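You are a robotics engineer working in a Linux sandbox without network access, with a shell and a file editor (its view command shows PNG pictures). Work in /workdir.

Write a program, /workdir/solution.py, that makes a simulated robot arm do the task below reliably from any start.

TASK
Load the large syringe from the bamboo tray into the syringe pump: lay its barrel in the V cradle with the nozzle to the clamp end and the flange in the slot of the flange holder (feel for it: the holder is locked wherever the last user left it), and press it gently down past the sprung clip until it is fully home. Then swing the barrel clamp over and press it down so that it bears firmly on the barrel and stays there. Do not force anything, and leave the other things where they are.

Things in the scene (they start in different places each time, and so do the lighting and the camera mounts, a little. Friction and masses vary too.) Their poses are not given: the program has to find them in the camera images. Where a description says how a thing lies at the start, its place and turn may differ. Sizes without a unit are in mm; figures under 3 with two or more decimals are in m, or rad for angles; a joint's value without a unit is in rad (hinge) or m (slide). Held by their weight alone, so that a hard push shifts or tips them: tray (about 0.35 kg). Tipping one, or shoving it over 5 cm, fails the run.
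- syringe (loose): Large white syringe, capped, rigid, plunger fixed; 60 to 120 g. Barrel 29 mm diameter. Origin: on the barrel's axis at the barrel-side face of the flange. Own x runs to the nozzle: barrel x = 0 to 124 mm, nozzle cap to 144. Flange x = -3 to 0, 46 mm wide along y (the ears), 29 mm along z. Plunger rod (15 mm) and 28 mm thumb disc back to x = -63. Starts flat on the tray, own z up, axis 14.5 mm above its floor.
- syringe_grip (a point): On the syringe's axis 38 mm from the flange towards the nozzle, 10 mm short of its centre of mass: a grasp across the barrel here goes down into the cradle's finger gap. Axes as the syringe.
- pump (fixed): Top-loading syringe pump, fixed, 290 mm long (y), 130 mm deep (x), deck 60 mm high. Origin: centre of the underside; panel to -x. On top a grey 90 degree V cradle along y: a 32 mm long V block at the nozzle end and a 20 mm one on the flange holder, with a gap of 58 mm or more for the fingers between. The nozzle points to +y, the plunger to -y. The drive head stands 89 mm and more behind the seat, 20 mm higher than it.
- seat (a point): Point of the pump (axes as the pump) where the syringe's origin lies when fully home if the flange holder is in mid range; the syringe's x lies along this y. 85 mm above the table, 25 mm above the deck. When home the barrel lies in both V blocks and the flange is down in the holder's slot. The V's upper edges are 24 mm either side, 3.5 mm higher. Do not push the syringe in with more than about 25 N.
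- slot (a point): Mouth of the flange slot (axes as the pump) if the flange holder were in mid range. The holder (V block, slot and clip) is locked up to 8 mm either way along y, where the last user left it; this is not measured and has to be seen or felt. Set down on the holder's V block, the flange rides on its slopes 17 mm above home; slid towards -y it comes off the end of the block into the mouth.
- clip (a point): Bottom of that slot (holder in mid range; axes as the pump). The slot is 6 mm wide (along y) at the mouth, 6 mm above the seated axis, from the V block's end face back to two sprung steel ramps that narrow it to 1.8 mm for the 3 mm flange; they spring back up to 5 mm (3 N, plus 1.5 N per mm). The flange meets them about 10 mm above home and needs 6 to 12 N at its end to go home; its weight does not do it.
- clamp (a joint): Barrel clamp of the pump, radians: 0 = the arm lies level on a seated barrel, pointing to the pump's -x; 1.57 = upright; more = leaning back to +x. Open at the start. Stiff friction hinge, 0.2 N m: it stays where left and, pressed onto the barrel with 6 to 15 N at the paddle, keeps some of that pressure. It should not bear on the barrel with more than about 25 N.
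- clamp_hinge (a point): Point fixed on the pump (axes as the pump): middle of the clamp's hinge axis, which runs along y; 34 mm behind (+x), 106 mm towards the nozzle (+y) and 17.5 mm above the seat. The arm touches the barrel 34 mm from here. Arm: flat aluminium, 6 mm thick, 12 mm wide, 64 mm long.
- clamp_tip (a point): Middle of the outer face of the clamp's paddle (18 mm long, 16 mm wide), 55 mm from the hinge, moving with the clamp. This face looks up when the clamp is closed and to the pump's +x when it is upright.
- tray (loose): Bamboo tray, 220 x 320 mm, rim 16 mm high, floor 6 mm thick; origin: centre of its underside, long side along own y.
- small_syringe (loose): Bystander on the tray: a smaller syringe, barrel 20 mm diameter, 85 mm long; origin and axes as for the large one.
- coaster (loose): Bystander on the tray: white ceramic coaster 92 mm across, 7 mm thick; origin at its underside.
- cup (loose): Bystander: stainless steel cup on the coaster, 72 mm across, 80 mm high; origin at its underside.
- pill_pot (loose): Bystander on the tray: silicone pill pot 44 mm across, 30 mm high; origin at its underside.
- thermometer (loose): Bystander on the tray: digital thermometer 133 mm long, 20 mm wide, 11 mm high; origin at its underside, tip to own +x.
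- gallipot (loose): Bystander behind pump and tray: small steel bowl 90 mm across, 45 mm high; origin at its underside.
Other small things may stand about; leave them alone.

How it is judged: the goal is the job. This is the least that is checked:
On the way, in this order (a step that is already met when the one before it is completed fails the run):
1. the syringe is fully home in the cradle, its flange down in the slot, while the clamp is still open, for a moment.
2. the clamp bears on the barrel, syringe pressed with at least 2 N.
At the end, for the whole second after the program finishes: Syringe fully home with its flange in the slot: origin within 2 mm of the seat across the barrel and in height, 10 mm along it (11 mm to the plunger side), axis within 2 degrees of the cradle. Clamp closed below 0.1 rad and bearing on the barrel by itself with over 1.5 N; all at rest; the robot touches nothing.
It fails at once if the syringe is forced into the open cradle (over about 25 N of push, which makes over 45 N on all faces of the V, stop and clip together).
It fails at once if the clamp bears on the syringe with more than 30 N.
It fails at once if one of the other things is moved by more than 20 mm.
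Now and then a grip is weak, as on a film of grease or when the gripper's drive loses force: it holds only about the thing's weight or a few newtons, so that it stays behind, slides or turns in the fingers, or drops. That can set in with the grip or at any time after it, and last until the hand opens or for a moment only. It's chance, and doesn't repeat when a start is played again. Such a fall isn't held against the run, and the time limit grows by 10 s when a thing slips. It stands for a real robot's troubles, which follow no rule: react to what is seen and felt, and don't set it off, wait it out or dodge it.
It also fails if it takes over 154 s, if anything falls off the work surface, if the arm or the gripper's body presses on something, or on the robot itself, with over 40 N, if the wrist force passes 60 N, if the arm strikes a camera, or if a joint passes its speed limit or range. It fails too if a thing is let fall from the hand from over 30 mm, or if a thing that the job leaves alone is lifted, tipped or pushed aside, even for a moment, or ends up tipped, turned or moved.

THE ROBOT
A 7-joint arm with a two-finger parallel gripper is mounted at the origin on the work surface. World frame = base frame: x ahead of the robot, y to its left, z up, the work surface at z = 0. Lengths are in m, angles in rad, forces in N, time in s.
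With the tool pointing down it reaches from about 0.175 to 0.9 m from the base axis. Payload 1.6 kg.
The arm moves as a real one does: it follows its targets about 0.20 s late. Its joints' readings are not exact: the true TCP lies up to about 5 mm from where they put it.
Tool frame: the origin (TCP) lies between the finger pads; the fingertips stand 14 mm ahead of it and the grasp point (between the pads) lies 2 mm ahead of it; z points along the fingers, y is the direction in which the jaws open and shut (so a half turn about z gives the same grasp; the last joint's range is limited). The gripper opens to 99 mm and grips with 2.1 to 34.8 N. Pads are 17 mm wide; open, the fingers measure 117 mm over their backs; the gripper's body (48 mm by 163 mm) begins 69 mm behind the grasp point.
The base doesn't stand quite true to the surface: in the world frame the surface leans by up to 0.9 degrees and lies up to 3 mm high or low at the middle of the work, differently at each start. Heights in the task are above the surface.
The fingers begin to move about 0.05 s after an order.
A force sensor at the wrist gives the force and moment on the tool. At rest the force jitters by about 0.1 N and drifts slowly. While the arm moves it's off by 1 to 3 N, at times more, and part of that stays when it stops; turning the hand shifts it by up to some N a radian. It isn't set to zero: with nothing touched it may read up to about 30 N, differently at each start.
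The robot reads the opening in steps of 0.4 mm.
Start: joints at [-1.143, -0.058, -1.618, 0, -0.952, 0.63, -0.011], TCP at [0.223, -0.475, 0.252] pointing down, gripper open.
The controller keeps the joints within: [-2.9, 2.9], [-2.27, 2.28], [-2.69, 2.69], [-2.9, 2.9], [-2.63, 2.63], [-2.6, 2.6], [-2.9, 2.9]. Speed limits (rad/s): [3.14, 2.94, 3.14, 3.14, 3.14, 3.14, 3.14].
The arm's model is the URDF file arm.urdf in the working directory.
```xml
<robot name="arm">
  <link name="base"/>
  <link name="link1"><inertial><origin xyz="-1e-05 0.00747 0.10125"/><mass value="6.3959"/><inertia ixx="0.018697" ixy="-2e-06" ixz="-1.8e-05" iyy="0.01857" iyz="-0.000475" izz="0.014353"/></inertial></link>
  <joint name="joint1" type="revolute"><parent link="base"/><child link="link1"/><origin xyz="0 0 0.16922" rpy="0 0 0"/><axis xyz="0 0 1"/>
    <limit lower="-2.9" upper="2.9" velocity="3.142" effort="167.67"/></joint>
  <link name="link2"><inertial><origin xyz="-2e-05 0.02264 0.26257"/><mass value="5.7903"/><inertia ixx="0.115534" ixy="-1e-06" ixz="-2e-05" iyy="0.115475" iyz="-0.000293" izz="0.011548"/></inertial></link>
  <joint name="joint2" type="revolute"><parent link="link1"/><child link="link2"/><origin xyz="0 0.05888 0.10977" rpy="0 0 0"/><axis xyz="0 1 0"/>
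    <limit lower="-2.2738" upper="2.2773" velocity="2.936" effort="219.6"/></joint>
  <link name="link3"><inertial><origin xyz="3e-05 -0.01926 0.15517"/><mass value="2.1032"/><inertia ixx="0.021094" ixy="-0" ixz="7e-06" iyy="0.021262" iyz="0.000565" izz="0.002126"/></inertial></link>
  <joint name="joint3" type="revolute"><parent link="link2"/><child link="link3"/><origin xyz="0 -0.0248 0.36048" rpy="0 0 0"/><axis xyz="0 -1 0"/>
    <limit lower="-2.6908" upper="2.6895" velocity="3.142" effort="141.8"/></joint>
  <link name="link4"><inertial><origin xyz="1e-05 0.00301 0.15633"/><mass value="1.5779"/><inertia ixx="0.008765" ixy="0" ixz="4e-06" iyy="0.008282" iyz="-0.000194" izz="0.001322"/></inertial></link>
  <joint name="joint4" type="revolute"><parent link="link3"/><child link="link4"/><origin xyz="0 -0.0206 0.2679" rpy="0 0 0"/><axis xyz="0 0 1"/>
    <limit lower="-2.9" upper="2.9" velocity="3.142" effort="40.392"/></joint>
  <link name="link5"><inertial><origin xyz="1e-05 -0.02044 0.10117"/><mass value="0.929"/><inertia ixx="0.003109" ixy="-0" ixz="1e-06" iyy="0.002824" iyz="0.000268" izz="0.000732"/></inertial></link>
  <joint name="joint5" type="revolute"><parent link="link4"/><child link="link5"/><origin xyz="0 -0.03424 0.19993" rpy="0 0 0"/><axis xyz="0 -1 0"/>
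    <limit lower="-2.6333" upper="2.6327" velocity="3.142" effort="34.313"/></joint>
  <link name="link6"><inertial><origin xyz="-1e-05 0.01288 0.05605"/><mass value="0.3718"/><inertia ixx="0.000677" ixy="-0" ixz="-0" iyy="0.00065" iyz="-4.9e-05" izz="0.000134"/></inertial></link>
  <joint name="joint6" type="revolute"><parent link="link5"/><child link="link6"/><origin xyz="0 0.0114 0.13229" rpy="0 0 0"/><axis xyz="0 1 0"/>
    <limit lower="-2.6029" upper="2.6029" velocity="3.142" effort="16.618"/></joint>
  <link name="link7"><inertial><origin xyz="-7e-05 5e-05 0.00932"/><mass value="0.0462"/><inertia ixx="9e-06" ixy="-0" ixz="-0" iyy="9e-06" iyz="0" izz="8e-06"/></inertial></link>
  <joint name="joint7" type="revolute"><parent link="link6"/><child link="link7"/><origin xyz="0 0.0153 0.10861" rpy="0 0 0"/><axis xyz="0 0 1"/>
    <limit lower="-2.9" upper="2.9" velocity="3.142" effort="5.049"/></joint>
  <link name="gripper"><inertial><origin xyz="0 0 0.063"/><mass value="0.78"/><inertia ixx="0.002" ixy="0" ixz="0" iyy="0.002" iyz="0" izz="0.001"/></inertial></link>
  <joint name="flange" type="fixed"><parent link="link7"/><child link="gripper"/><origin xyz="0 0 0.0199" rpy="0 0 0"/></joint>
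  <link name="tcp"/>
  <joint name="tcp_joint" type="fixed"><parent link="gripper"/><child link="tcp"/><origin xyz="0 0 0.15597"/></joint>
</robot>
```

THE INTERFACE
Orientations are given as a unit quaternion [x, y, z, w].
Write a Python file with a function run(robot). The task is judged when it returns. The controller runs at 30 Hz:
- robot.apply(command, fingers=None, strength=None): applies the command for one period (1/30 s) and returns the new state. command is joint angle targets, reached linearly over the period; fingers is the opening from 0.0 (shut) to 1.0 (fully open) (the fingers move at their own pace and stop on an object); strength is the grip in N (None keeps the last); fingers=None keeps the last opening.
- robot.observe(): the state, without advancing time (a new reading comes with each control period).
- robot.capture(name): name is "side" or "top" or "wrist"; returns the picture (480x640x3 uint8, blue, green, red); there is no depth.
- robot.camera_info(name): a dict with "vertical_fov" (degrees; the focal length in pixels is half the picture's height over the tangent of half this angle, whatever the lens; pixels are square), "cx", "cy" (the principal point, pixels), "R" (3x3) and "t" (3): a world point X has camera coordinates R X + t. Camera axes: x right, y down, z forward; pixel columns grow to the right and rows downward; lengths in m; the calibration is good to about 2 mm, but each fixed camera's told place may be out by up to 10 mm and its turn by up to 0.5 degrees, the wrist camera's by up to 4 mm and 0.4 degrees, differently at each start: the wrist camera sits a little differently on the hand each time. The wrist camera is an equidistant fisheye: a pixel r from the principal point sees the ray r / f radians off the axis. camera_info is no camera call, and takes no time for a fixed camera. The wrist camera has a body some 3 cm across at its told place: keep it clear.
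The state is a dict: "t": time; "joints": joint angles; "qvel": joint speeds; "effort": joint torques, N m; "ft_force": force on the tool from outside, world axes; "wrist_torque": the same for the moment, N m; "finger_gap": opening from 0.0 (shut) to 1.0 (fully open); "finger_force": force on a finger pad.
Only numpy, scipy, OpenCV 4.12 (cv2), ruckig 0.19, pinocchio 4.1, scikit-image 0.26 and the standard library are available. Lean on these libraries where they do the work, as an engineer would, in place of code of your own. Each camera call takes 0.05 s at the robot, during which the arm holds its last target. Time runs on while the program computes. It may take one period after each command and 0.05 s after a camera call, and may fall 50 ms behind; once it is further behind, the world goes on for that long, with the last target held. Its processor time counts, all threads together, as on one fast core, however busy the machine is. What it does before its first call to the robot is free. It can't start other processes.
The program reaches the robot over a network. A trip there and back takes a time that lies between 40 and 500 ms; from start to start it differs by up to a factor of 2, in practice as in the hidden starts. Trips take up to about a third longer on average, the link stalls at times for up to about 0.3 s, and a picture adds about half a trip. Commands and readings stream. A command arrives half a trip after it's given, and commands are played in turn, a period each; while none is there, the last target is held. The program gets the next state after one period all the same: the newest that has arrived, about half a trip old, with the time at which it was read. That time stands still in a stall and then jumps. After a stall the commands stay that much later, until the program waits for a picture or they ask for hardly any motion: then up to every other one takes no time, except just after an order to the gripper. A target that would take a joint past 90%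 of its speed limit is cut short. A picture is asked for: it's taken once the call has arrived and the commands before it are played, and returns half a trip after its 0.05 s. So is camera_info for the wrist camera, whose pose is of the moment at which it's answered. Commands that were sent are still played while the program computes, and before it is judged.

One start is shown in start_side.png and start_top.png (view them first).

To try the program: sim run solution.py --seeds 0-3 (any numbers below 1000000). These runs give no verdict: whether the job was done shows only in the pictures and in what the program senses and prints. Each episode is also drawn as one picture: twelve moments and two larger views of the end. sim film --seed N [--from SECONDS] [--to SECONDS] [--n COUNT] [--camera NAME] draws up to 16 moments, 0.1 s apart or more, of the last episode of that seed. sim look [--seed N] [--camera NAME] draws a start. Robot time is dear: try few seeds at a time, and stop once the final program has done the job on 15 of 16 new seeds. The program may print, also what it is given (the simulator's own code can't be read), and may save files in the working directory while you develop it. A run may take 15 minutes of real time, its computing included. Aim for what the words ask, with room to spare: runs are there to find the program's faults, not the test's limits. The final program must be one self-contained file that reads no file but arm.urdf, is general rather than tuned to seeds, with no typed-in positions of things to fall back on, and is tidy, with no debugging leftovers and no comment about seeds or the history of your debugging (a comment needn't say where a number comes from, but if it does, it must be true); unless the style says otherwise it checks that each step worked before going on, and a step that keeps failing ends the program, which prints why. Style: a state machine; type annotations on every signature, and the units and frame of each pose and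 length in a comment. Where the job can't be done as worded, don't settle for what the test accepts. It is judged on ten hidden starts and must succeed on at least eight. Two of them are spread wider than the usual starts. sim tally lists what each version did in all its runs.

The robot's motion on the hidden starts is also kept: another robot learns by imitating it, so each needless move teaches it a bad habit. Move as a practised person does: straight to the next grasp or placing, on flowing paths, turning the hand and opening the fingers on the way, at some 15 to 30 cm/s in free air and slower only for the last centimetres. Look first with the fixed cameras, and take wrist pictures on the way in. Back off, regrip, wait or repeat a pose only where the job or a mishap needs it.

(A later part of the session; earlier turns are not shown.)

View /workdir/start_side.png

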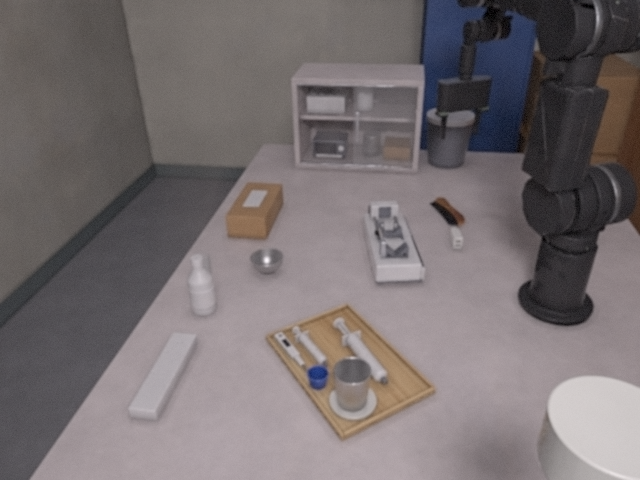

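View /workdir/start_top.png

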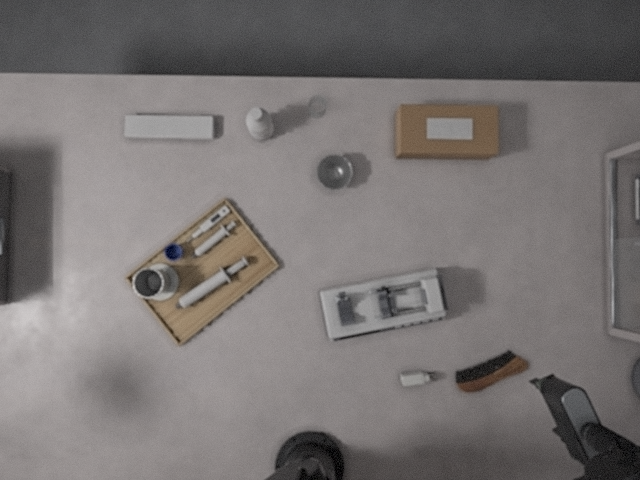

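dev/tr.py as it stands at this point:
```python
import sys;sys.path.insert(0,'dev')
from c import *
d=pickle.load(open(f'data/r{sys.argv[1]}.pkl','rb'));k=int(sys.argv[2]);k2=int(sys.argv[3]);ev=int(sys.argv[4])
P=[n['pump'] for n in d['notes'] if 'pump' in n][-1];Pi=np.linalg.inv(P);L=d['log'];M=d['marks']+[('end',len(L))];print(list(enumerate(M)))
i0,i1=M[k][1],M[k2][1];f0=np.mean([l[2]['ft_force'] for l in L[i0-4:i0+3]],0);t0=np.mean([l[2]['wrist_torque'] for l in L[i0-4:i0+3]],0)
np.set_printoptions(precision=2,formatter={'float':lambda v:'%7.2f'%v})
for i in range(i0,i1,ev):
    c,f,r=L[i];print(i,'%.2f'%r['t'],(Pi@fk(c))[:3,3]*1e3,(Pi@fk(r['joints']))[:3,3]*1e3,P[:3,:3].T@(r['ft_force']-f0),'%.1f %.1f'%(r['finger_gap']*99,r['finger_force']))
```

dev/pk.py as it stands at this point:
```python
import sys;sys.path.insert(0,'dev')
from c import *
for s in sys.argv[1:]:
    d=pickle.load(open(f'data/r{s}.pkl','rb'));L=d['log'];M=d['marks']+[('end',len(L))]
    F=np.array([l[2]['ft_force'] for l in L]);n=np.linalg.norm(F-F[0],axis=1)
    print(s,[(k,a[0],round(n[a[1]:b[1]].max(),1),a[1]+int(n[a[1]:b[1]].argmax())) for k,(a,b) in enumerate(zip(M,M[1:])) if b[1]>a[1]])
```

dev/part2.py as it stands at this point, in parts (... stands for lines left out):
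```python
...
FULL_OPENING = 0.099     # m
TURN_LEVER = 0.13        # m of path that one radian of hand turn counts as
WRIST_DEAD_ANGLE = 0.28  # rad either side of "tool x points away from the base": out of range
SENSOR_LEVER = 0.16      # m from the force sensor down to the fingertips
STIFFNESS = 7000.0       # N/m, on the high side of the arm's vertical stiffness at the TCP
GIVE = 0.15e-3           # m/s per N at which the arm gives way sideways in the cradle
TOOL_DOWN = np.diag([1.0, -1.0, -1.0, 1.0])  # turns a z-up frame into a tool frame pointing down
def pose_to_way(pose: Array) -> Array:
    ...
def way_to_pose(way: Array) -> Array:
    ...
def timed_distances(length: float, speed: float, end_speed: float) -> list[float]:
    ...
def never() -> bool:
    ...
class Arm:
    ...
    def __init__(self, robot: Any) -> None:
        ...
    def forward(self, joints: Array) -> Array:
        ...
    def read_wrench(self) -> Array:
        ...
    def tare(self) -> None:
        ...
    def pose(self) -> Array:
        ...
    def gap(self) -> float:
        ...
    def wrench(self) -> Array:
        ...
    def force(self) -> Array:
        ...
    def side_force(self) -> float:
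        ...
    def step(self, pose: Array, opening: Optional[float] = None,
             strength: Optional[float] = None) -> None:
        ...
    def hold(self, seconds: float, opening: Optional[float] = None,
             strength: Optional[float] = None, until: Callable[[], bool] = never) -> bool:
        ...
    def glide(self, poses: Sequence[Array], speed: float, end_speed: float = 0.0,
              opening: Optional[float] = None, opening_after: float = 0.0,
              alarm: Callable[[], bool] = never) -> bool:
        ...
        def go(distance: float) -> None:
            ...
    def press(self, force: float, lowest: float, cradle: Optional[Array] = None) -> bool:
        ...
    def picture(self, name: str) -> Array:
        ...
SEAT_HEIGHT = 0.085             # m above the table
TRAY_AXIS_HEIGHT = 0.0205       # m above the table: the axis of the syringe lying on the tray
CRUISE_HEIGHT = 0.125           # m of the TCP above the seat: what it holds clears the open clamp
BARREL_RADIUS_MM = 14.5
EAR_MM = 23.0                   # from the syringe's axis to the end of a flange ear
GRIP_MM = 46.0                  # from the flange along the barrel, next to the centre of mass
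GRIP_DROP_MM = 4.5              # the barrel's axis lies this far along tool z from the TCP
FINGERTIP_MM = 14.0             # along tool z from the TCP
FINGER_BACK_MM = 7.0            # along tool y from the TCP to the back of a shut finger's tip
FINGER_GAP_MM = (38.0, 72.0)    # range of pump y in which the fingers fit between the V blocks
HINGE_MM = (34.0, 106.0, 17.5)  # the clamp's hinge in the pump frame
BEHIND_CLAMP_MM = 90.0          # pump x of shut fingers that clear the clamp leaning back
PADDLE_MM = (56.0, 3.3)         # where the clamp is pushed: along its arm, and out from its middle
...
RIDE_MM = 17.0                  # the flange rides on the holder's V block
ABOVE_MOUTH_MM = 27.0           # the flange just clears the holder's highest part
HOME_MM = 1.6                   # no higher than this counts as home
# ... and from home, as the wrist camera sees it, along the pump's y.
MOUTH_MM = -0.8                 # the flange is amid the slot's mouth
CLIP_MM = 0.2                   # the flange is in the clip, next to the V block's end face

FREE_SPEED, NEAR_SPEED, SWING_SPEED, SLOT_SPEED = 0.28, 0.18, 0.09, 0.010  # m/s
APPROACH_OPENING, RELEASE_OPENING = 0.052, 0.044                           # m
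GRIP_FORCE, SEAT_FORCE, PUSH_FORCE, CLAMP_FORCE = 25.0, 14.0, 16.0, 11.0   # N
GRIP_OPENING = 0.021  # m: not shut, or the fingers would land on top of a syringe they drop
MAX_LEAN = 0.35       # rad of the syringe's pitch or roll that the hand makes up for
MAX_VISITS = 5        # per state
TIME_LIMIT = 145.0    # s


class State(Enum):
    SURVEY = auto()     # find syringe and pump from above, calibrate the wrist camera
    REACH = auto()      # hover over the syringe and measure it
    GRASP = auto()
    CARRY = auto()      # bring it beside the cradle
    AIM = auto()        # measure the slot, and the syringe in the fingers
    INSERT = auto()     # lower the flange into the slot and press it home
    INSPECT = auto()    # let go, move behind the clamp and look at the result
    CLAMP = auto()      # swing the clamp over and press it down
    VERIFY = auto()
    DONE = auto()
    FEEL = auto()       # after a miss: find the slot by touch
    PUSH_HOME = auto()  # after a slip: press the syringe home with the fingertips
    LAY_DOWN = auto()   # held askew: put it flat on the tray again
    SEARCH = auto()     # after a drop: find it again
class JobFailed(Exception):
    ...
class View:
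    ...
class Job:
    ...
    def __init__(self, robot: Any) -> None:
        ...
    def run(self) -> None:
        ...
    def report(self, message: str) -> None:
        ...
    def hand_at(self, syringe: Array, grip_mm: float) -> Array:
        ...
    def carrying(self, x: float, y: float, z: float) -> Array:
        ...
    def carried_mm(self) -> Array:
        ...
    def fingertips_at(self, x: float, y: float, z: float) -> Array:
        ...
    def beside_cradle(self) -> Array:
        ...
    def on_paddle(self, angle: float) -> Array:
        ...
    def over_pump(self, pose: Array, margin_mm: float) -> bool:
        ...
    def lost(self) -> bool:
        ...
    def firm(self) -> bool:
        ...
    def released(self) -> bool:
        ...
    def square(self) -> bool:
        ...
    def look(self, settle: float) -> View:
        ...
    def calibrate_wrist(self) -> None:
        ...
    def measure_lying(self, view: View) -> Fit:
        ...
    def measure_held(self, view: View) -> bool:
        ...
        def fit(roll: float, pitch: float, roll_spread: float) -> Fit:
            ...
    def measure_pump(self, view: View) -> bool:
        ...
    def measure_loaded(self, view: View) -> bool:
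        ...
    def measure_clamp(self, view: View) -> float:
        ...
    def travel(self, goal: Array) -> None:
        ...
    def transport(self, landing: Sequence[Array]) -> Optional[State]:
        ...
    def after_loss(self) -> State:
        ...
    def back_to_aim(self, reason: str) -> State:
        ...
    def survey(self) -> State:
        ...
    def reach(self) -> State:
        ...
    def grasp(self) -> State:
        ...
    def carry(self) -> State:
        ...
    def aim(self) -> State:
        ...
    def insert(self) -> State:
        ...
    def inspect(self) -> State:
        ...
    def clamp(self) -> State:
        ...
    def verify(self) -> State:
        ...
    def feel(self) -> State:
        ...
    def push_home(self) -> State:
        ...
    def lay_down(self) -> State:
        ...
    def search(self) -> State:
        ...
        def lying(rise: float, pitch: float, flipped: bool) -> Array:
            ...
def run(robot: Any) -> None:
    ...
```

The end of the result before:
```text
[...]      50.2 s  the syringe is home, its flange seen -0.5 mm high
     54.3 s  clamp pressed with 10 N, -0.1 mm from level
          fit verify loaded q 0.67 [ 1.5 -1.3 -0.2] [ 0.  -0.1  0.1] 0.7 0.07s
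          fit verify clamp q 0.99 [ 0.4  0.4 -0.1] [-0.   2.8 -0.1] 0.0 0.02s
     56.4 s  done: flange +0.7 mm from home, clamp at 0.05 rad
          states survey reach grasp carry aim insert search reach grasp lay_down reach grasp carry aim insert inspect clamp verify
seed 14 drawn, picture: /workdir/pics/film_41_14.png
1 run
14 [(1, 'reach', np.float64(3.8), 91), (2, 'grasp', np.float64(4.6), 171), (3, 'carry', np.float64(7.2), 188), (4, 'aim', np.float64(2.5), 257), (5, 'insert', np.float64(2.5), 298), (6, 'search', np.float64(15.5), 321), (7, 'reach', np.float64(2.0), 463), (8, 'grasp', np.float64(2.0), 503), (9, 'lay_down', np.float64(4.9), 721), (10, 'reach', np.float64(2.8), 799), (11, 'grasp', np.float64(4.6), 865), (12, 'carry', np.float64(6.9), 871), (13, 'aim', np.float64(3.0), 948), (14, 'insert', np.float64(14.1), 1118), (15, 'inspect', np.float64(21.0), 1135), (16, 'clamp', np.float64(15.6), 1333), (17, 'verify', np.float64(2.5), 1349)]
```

```bash
cd /workdir && python dev/tr.py 14 14 16 2 | awk '$1>1085 && $1<1146'; python dev/pk.py 5 7 8 9 10 11 | sed 's/np.float64//g'
```

```text
1086 45.85 [   1.84   48.57    6.37] [   1.38   49.08    8.39] [   0.19    4.81    1.39] 28.3 25.0
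1088 45.91 [   1.84   48.57    6.32] [   1.38   49.08    8.39] [   0.49    4.96    1.58] 28.3 25.0
1090 45.98 [   1.84   48.57    6.21] [   1.40   49.07    8.28] [   0.34    4.87    1.36] 28.3 25.0
1092 46.04 [   1.83   48.57    6.01] [   1.42   49.06    8.02] [   0.36    4.93    1.70] 28.3 25.0
1094 46.12 [   1.83   48.57    5.70] [   1.43   49.06    7.64] [   0.44    5.41    1.35] 28.3 25.0
1096 46.18 [   1.83   48.57    5.38] [   1.43   49.05    7.26] [   0.59    4.92    1.48] 28.3 25.0
1098 46.24 [   1.83   48.58    4.98] [   1.43   49.06    6.91] [   0.56    4.99    1.86] 28.3 25.0
1100 46.32 [   1.83   48.58    4.60] [   1.61   48.97    6.62] [   0.81    5.32    2.59] 28.3 25.0
1102 46.38 [   1.83   48.58    4.44] [   1.74   48.91    6.51] [   0.88    5.34    2.93] 28.3 25.0
1104 46.45 [   1.84   48.58    4.35] [   1.78   48.91    6.46] [   0.55    5.30    3.64] 28.3 25.0
1106 46.52 [   1.85   48.58    4.33] [   1.78   48.91    6.45] [   0.29    5.42    3.89] 28.3 25.0
1108 46.58 [   1.85   48.58    4.33] [   1.78   48.91    6.45] [   0.30    5.33    4.19] 28.3 25.0
1110 46.64 [   1.85   48.58    4.30] [   1.79   48.91    6.43] [   0.01    5.67    5.08] 28.3 25.0
1112 46.72 [   1.86   48.58    4.24] [   1.80   48.91    6.41] [  -0.24    5.68    6.96] 28.3 25.0
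1114 46.78 [   1.85   48.58    4.16] [   1.80   48.90    6.39] [  -1.01    5.81    9.18] 28.3 25.0
1116 46.85 [   1.85   48.58    4.09] [   1.81   48.90    6.37] [  -1.46    6.27   11.65] 28.3 25.0
1118 46.90 [   1.83   48.58    4.02] [   1.82   48.90    6.34] [  -1.90    6.51   13.42] 28.3 25.0
1120 46.98 [   1.83   48.58    4.02] [   1.83   48.89    6.32] [  -2.82    6.62   16.30] 28.3 25.0
1122 47.05 [   1.83   48.58    4.02] [   1.83   48.89    6.30] [  -3.18    7.00   17.83] 28.3 25.0
1124 47.12 [   1.83   48.58    4.02] [   1.83   48.89    6.29] [  -3.21    7.15   18.30] 28.3 25.0
1126 47.18 [   1.83   48.58    4.02] [   1.83   48.89    6.29] [  -3.42    7.26   18.48] 28.3 25.0
1128 47.25 [   1.83   48.58    4.02] [   1.83   48.89    6.28] [  -3.57    7.30   18.91] 28.3 25.0
1130 47.32 [   1.83   48.58    4.02] [   1.83   48.89    6.28] [  -3.79    7.11   19.50] 28.3 25.0
1132 47.38 [   1.83   48.58    4.02] [   1.84   48.89    6.28] [  -3.66    7.27   19.93] 28.3 25.0
1134 47.43 [   1.83   48.58    4.02] [   1.84   48.89    6.27] [  -4.01    7.29   20.24] 28.3 25.0
1136 47.52 [   1.83   48.58    4.02] [   2.44   48.03    5.91] [   1.16   -0.06    0.24] 31.4 0.0
1138 47.58 [   1.83   48.58    4.02] [   3.19   46.88    5.08] [   0.34   -1.05    1.73] 40.0 0.0
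1140 47.64 [   1.83   48.58    4.16] [   2.57   47.18    4.16] [   0.08   -0.35    1.36] 43.2 0.0
1142 47.71 [   1.83   48.58    5.18] [   2.26   47.36    3.81] [   0.21   -0.17    1.13] 43.6 0.0
1144 47.78 [   1.87   48.58    7.93] [   2.13   47.69    3.74] [   0.20   -0.33    1.48] 44.0 0.0
5 [(1, 'reach', (4.2), 91), (2, 'grasp', (3.8), 165), (3, 'carry', (6.8), 169), (4, 'reach', (3.9), 244), (5, 'grasp', (3.8), 464), (6, 'carry', (7.1), 524), (7, 'aim', (4.0), 540), (8, 'insert', (15.4), 758), (9, 'inspect', (18.7), 769), (10, 'clamp', (14.7), 982), (11, 'verify', (1.9), 1001)]
7 [(1, 'reach', (4.5), 62), (2, 'grasp', (2.3), 174), (3, 'carry', (7.3), 183), (4, 'aim', (4.3), 267), (5, 'insert', (13.0), 377), (6, 'aim', (3.6), 396), (7, 'feel', (4.8), 700), (8, 'insert', (15.6), 862), (9, 'inspect', (18.0), 879), (10, 'clamp', (13.7), 1081), (11, 'verify', (3.0), 1095)]
8 [(1, 'reach', (5.5), 76), (2, 'grasp', (5.4), 137), (3, 'carry', (8.5), 152), (4, 'aim', (5.1), 224), (5, 'insert', (10.9), 336), (6, 'aim', (3.1), 349), (7, 'feel', (6.1), 666), (8, 'insert', (14.3), 826), (9, 'inspect', (20.0), 843), (10, 'clamp', (13.3), 1050), (11, 'verify', (3.4), 1070)]
9 [(1, 'reach', (3.6), 58), (2, 'grasp', (3.1), 144), (3, 'carry', (6.6), 169), (4, 'aim', (4.2), 244), (5, 'insert', (3.2), 281), (6, 'inspect', (23.9), 363), (7, 'search', (5.6), 549), (8, 'reach', (1.8), 578), (9, 'grasp', (4.0), 618), (10, 'carry', (3.3), 794), (11, 'aim', (4.0), 806), (12, 'insert', (17.0), 980), (13, 'inspect', (19.7), 994), (14, 'clamp', (14.4), 1193), (15, 'verify', (2.0), 1214)]
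10 [(1, 'reach', (2.8), 59), (2, 'grasp', (3.4), 119), (3, 'carry', (7.4), 127), (4, 'search', (4.4), 248), (5, 'reach', (3.4), 381), (6, 'grasp', (3.7), 419), (7, 'carry', (4.1), 617), (8, 'aim', (2.7), 633), (9, 'insert', (14.2), 814), (10, 'inspect', (17.2), 828), (11, 'clamp', (12.6), 1031), (12, 'verify', (2.6), 1047)]
11 [(1, 'reach', (4.0), 61), (2, 'grasp', (4.7), 127), (3, 'carry', (7.0), 136), (4, 'search', (3.3), 234), (5, 'reach', (4.8), 329), (6, 'grasp', (2.3), 529), (7, 'carry', (5.3), 597), (8, 'aim', (4.0), 627), (9, 'insert', (13.1), 796), (10, 'inspect', (18.3), 813), (11, 'clamp', (12.4), 1020), (12, 'verify', (3.3), 1035)]
```

```bash
cd /workdir && sed -i 's/= 25.0, 14.0, 16.0, 11.0 /= 25.0, 12.0, 15.0, 10.0 /' dev/part2.py && cat dev/part1.py dev/part2.py > solution.py && awk 'length>100{print FILENAME": "FNR}' solution.py; python -m pyflakes solution.py 2>&1 | head; sim run solution.py --seeds 200-203
```

```text
seed 200: ran (29.93 s, 0.53 s of it while the program computed)
  peaks (forces smoothed over 0.04 s; joint_speed as a share of its limit): {'wrist_N': 13.2, 'joint_speed': 0.28}
  printed:
     18.2 s  pressed with 11 N, +0.5 mm from where home was seen
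     21.4 s  the syringe is home, its flange seen +0.2 mm high
     26.2 s  clamp pressed with 9 N, -0.1 mm from level
     28.3 s  done: flange +0.0 mm from home, clamp at 0.05 rad
seed 201: ran (28.7 s, 0.38 s of it while the program computed)
  peaks (forces smoothed over 0.04 s; joint_speed as a share of its limit): {'wrist_N': 13.37, 'joint_speed': 0.26}
  printed:
     17.3 s  pressed with 11 N, +1.1 mm from where home was seen
     20.5 s  the syringe is home, its flange seen +0.3 mm high
     25.0 s  clamp pressed with 9 N, +0.6 mm from level
     27.1 s  done: flange +0.4 mm from home, clamp at 0.02 rad
seed 202: ran (27.79 s, 0.47 s of it while the program computed)
  peaks (forces smoothed over 0.04 s; joint_speed as a share of its limit): {'wrist_N': 15.08, 'joint_speed': 0.35}
  printed:
     16.6 s  pressed with 12 N, +1.0 mm from where home was seen
     19.9 s  the syringe is home, its flange seen +0.0 mm high
     24.0 s  clamp pressed with 9 N, +0.3 mm from level
     26.2 s  done: flange +0.9 mm from home, clamp at 0.00 rad
seed 203: ran (26.82 s, 0.47 s of it while the program computed)
  peaks (forces smoothed over 0.04 s; joint_speed as a share of its limit): {'wrist_N': 14.12, 'joint_speed': 0.35}
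  printed:
     16.2 s  pressed with 11 N, +0.6 mm from where home was seen
     19.3 s  the syringe is home, its flange seen +0.0 mm high
     23.3 s  clamp pressed with 9 N, +0.1 mm from level
     25.2 s  done: flange +0.3 mm from home, clamp at 0.01 rad
seed 200 drawn, picture: /workdir/pics/film_45_200.png
seed 201 drawn, picture: /workdir/pics/film_45_201.png
seed 202 drawn, picture: /workdir/pics/film_45_202.png
seed 203 drawn, picture: /workdir/pics/film_45_203.png
4 run
```

View /workdir/pics/film_45_201.png

```bash
cd /workdir && sim run solution.py --seeds 204-209
```

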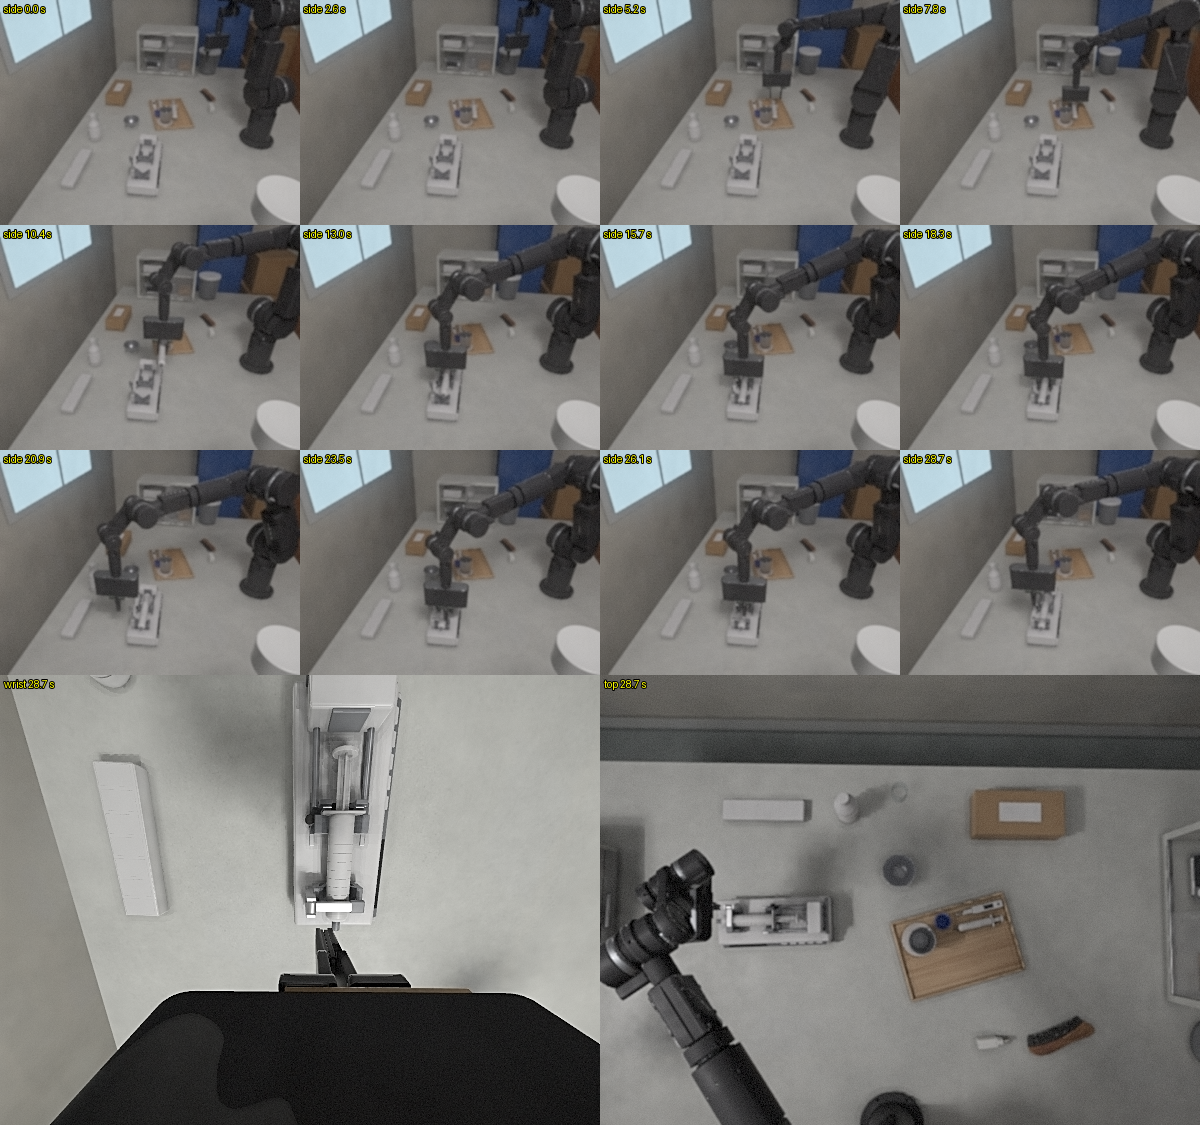

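```text
seed 204: ran (28.27 s, 0.51 s of it while the program computed)
  peaks (forces smoothed over 0.04 s; joint_speed as a share of its limit): {'wrist_N': 13.22, 'joint_speed': 0.34}
  printed:
     17.3 s  pressed with 11 N, +0.4 mm from where home was seen
     20.5 s  the syringe is home, its flange seen +0.2 mm high
     24.6 s  clamp pressed with 9 N, +0.0 mm from level
     26.6 s  done: flange -0.4 mm from home, clamp at 0.02 rad
seed 205: ran (27.87 s, 0.52 s of it while the program computed)
  peaks (forces smoothed over 0.04 s; joint_speed as a share of its limit): {'wrist_N': 12.29, 'joint_speed': 0.3}
  printed:
     16.7 s  pressed with 11 N, +0.9 mm from where home was seen
     19.8 s  the syringe is home, its flange seen +0.1 mm high
     24.3 s  clamp pressed with 9 N, +0.6 mm from level
     26.3 s  done: flange +0.5 mm from home, clamp at -0.01 rad
seed 206: ran (26.95 s, 0.41 s of it while the program computed)
  peaks (forces smoothed over 0.04 s; joint_speed as a share of its limit): {'wrist_N': 12.89, 'joint_speed': 0.28}
  printed:
     16.4 s  pressed with 11 N, +1.1 mm from where home was seen
     19.4 s  the syringe is home, its flange seen +0.4 mm high
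     23.4 s  clamp pressed with 9 N, +0.2 mm from level
     25.4 s  done: flange +0.4 mm from home, clamp at 0.02 rad
seed 207: ran (28.12 s, 0.45 s of it while the program computed)
  peaks (forces smoothed over 0.04 s; joint_speed as a share of its limit): {'wrist_N': 13.69, 'joint_speed': 0.3}
  printed:
     16.9 s  pressed with 11 N, +0.4 mm from where home was seen
     20.1 s  the syringe is home, its flange seen +0.1 mm high
     24.4 s  clamp pressed with 9 N, -0.2 mm from level
     26.5 s  done: flange +0.1 mm from home, clamp at 0.04 rad
seed 208: ran (27.08 s, 0.47 s of it while the program computed)
  peaks (forces smoothed over 0.04 s; joint_speed as a share of its limit): {'wrist_N': 12.29, 'joint_speed': 0.25}
  printed:
     16.7 s  pressed with 11 N, +0.5 mm from where home was seen
     19.7 s  the syringe is home, its flange seen +0.2 mm high
     23.6 s  clamp pressed with 9 N, +0.4 mm from level
     25.5 s  done: flange +0.4 mm from home, clamp at -0.01 rad
seed 209: ran (30.47 s, 0.47 s of it while the program computed)
  peaks (forces smoothed over 0.04 s; joint_speed as a share of its limit): {'wrist_N': 15.2, 'joint_speed': 0.32}
  printed:
     18.8 s  pressed with 11 N, +0.1 mm from where home was seen
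     22.1 s  the syringe is home, its flange seen -0.4 mm high
     26.7 s  clamp pressed with 9 N, -0.6 mm from level
     28.9 s  done: flange -0.0 mm from home, clamp at 0.01 rad
seed 204 drawn, picture: /workdir/pics/film_51_204.png
seed 205 drawn, picture: /workdir/pics/film_51_205.png
seed 206 drawn, picture: /workdir/pics/film_51_206.png
seed 207 drawn, picture: /workdir/pics/film_51_207.png
seed 208 drawn, picture: /workdir/pics/film_51_208.png
seed 209 drawn, picture: /workdir/pics/film_51_209.png
6 run
```

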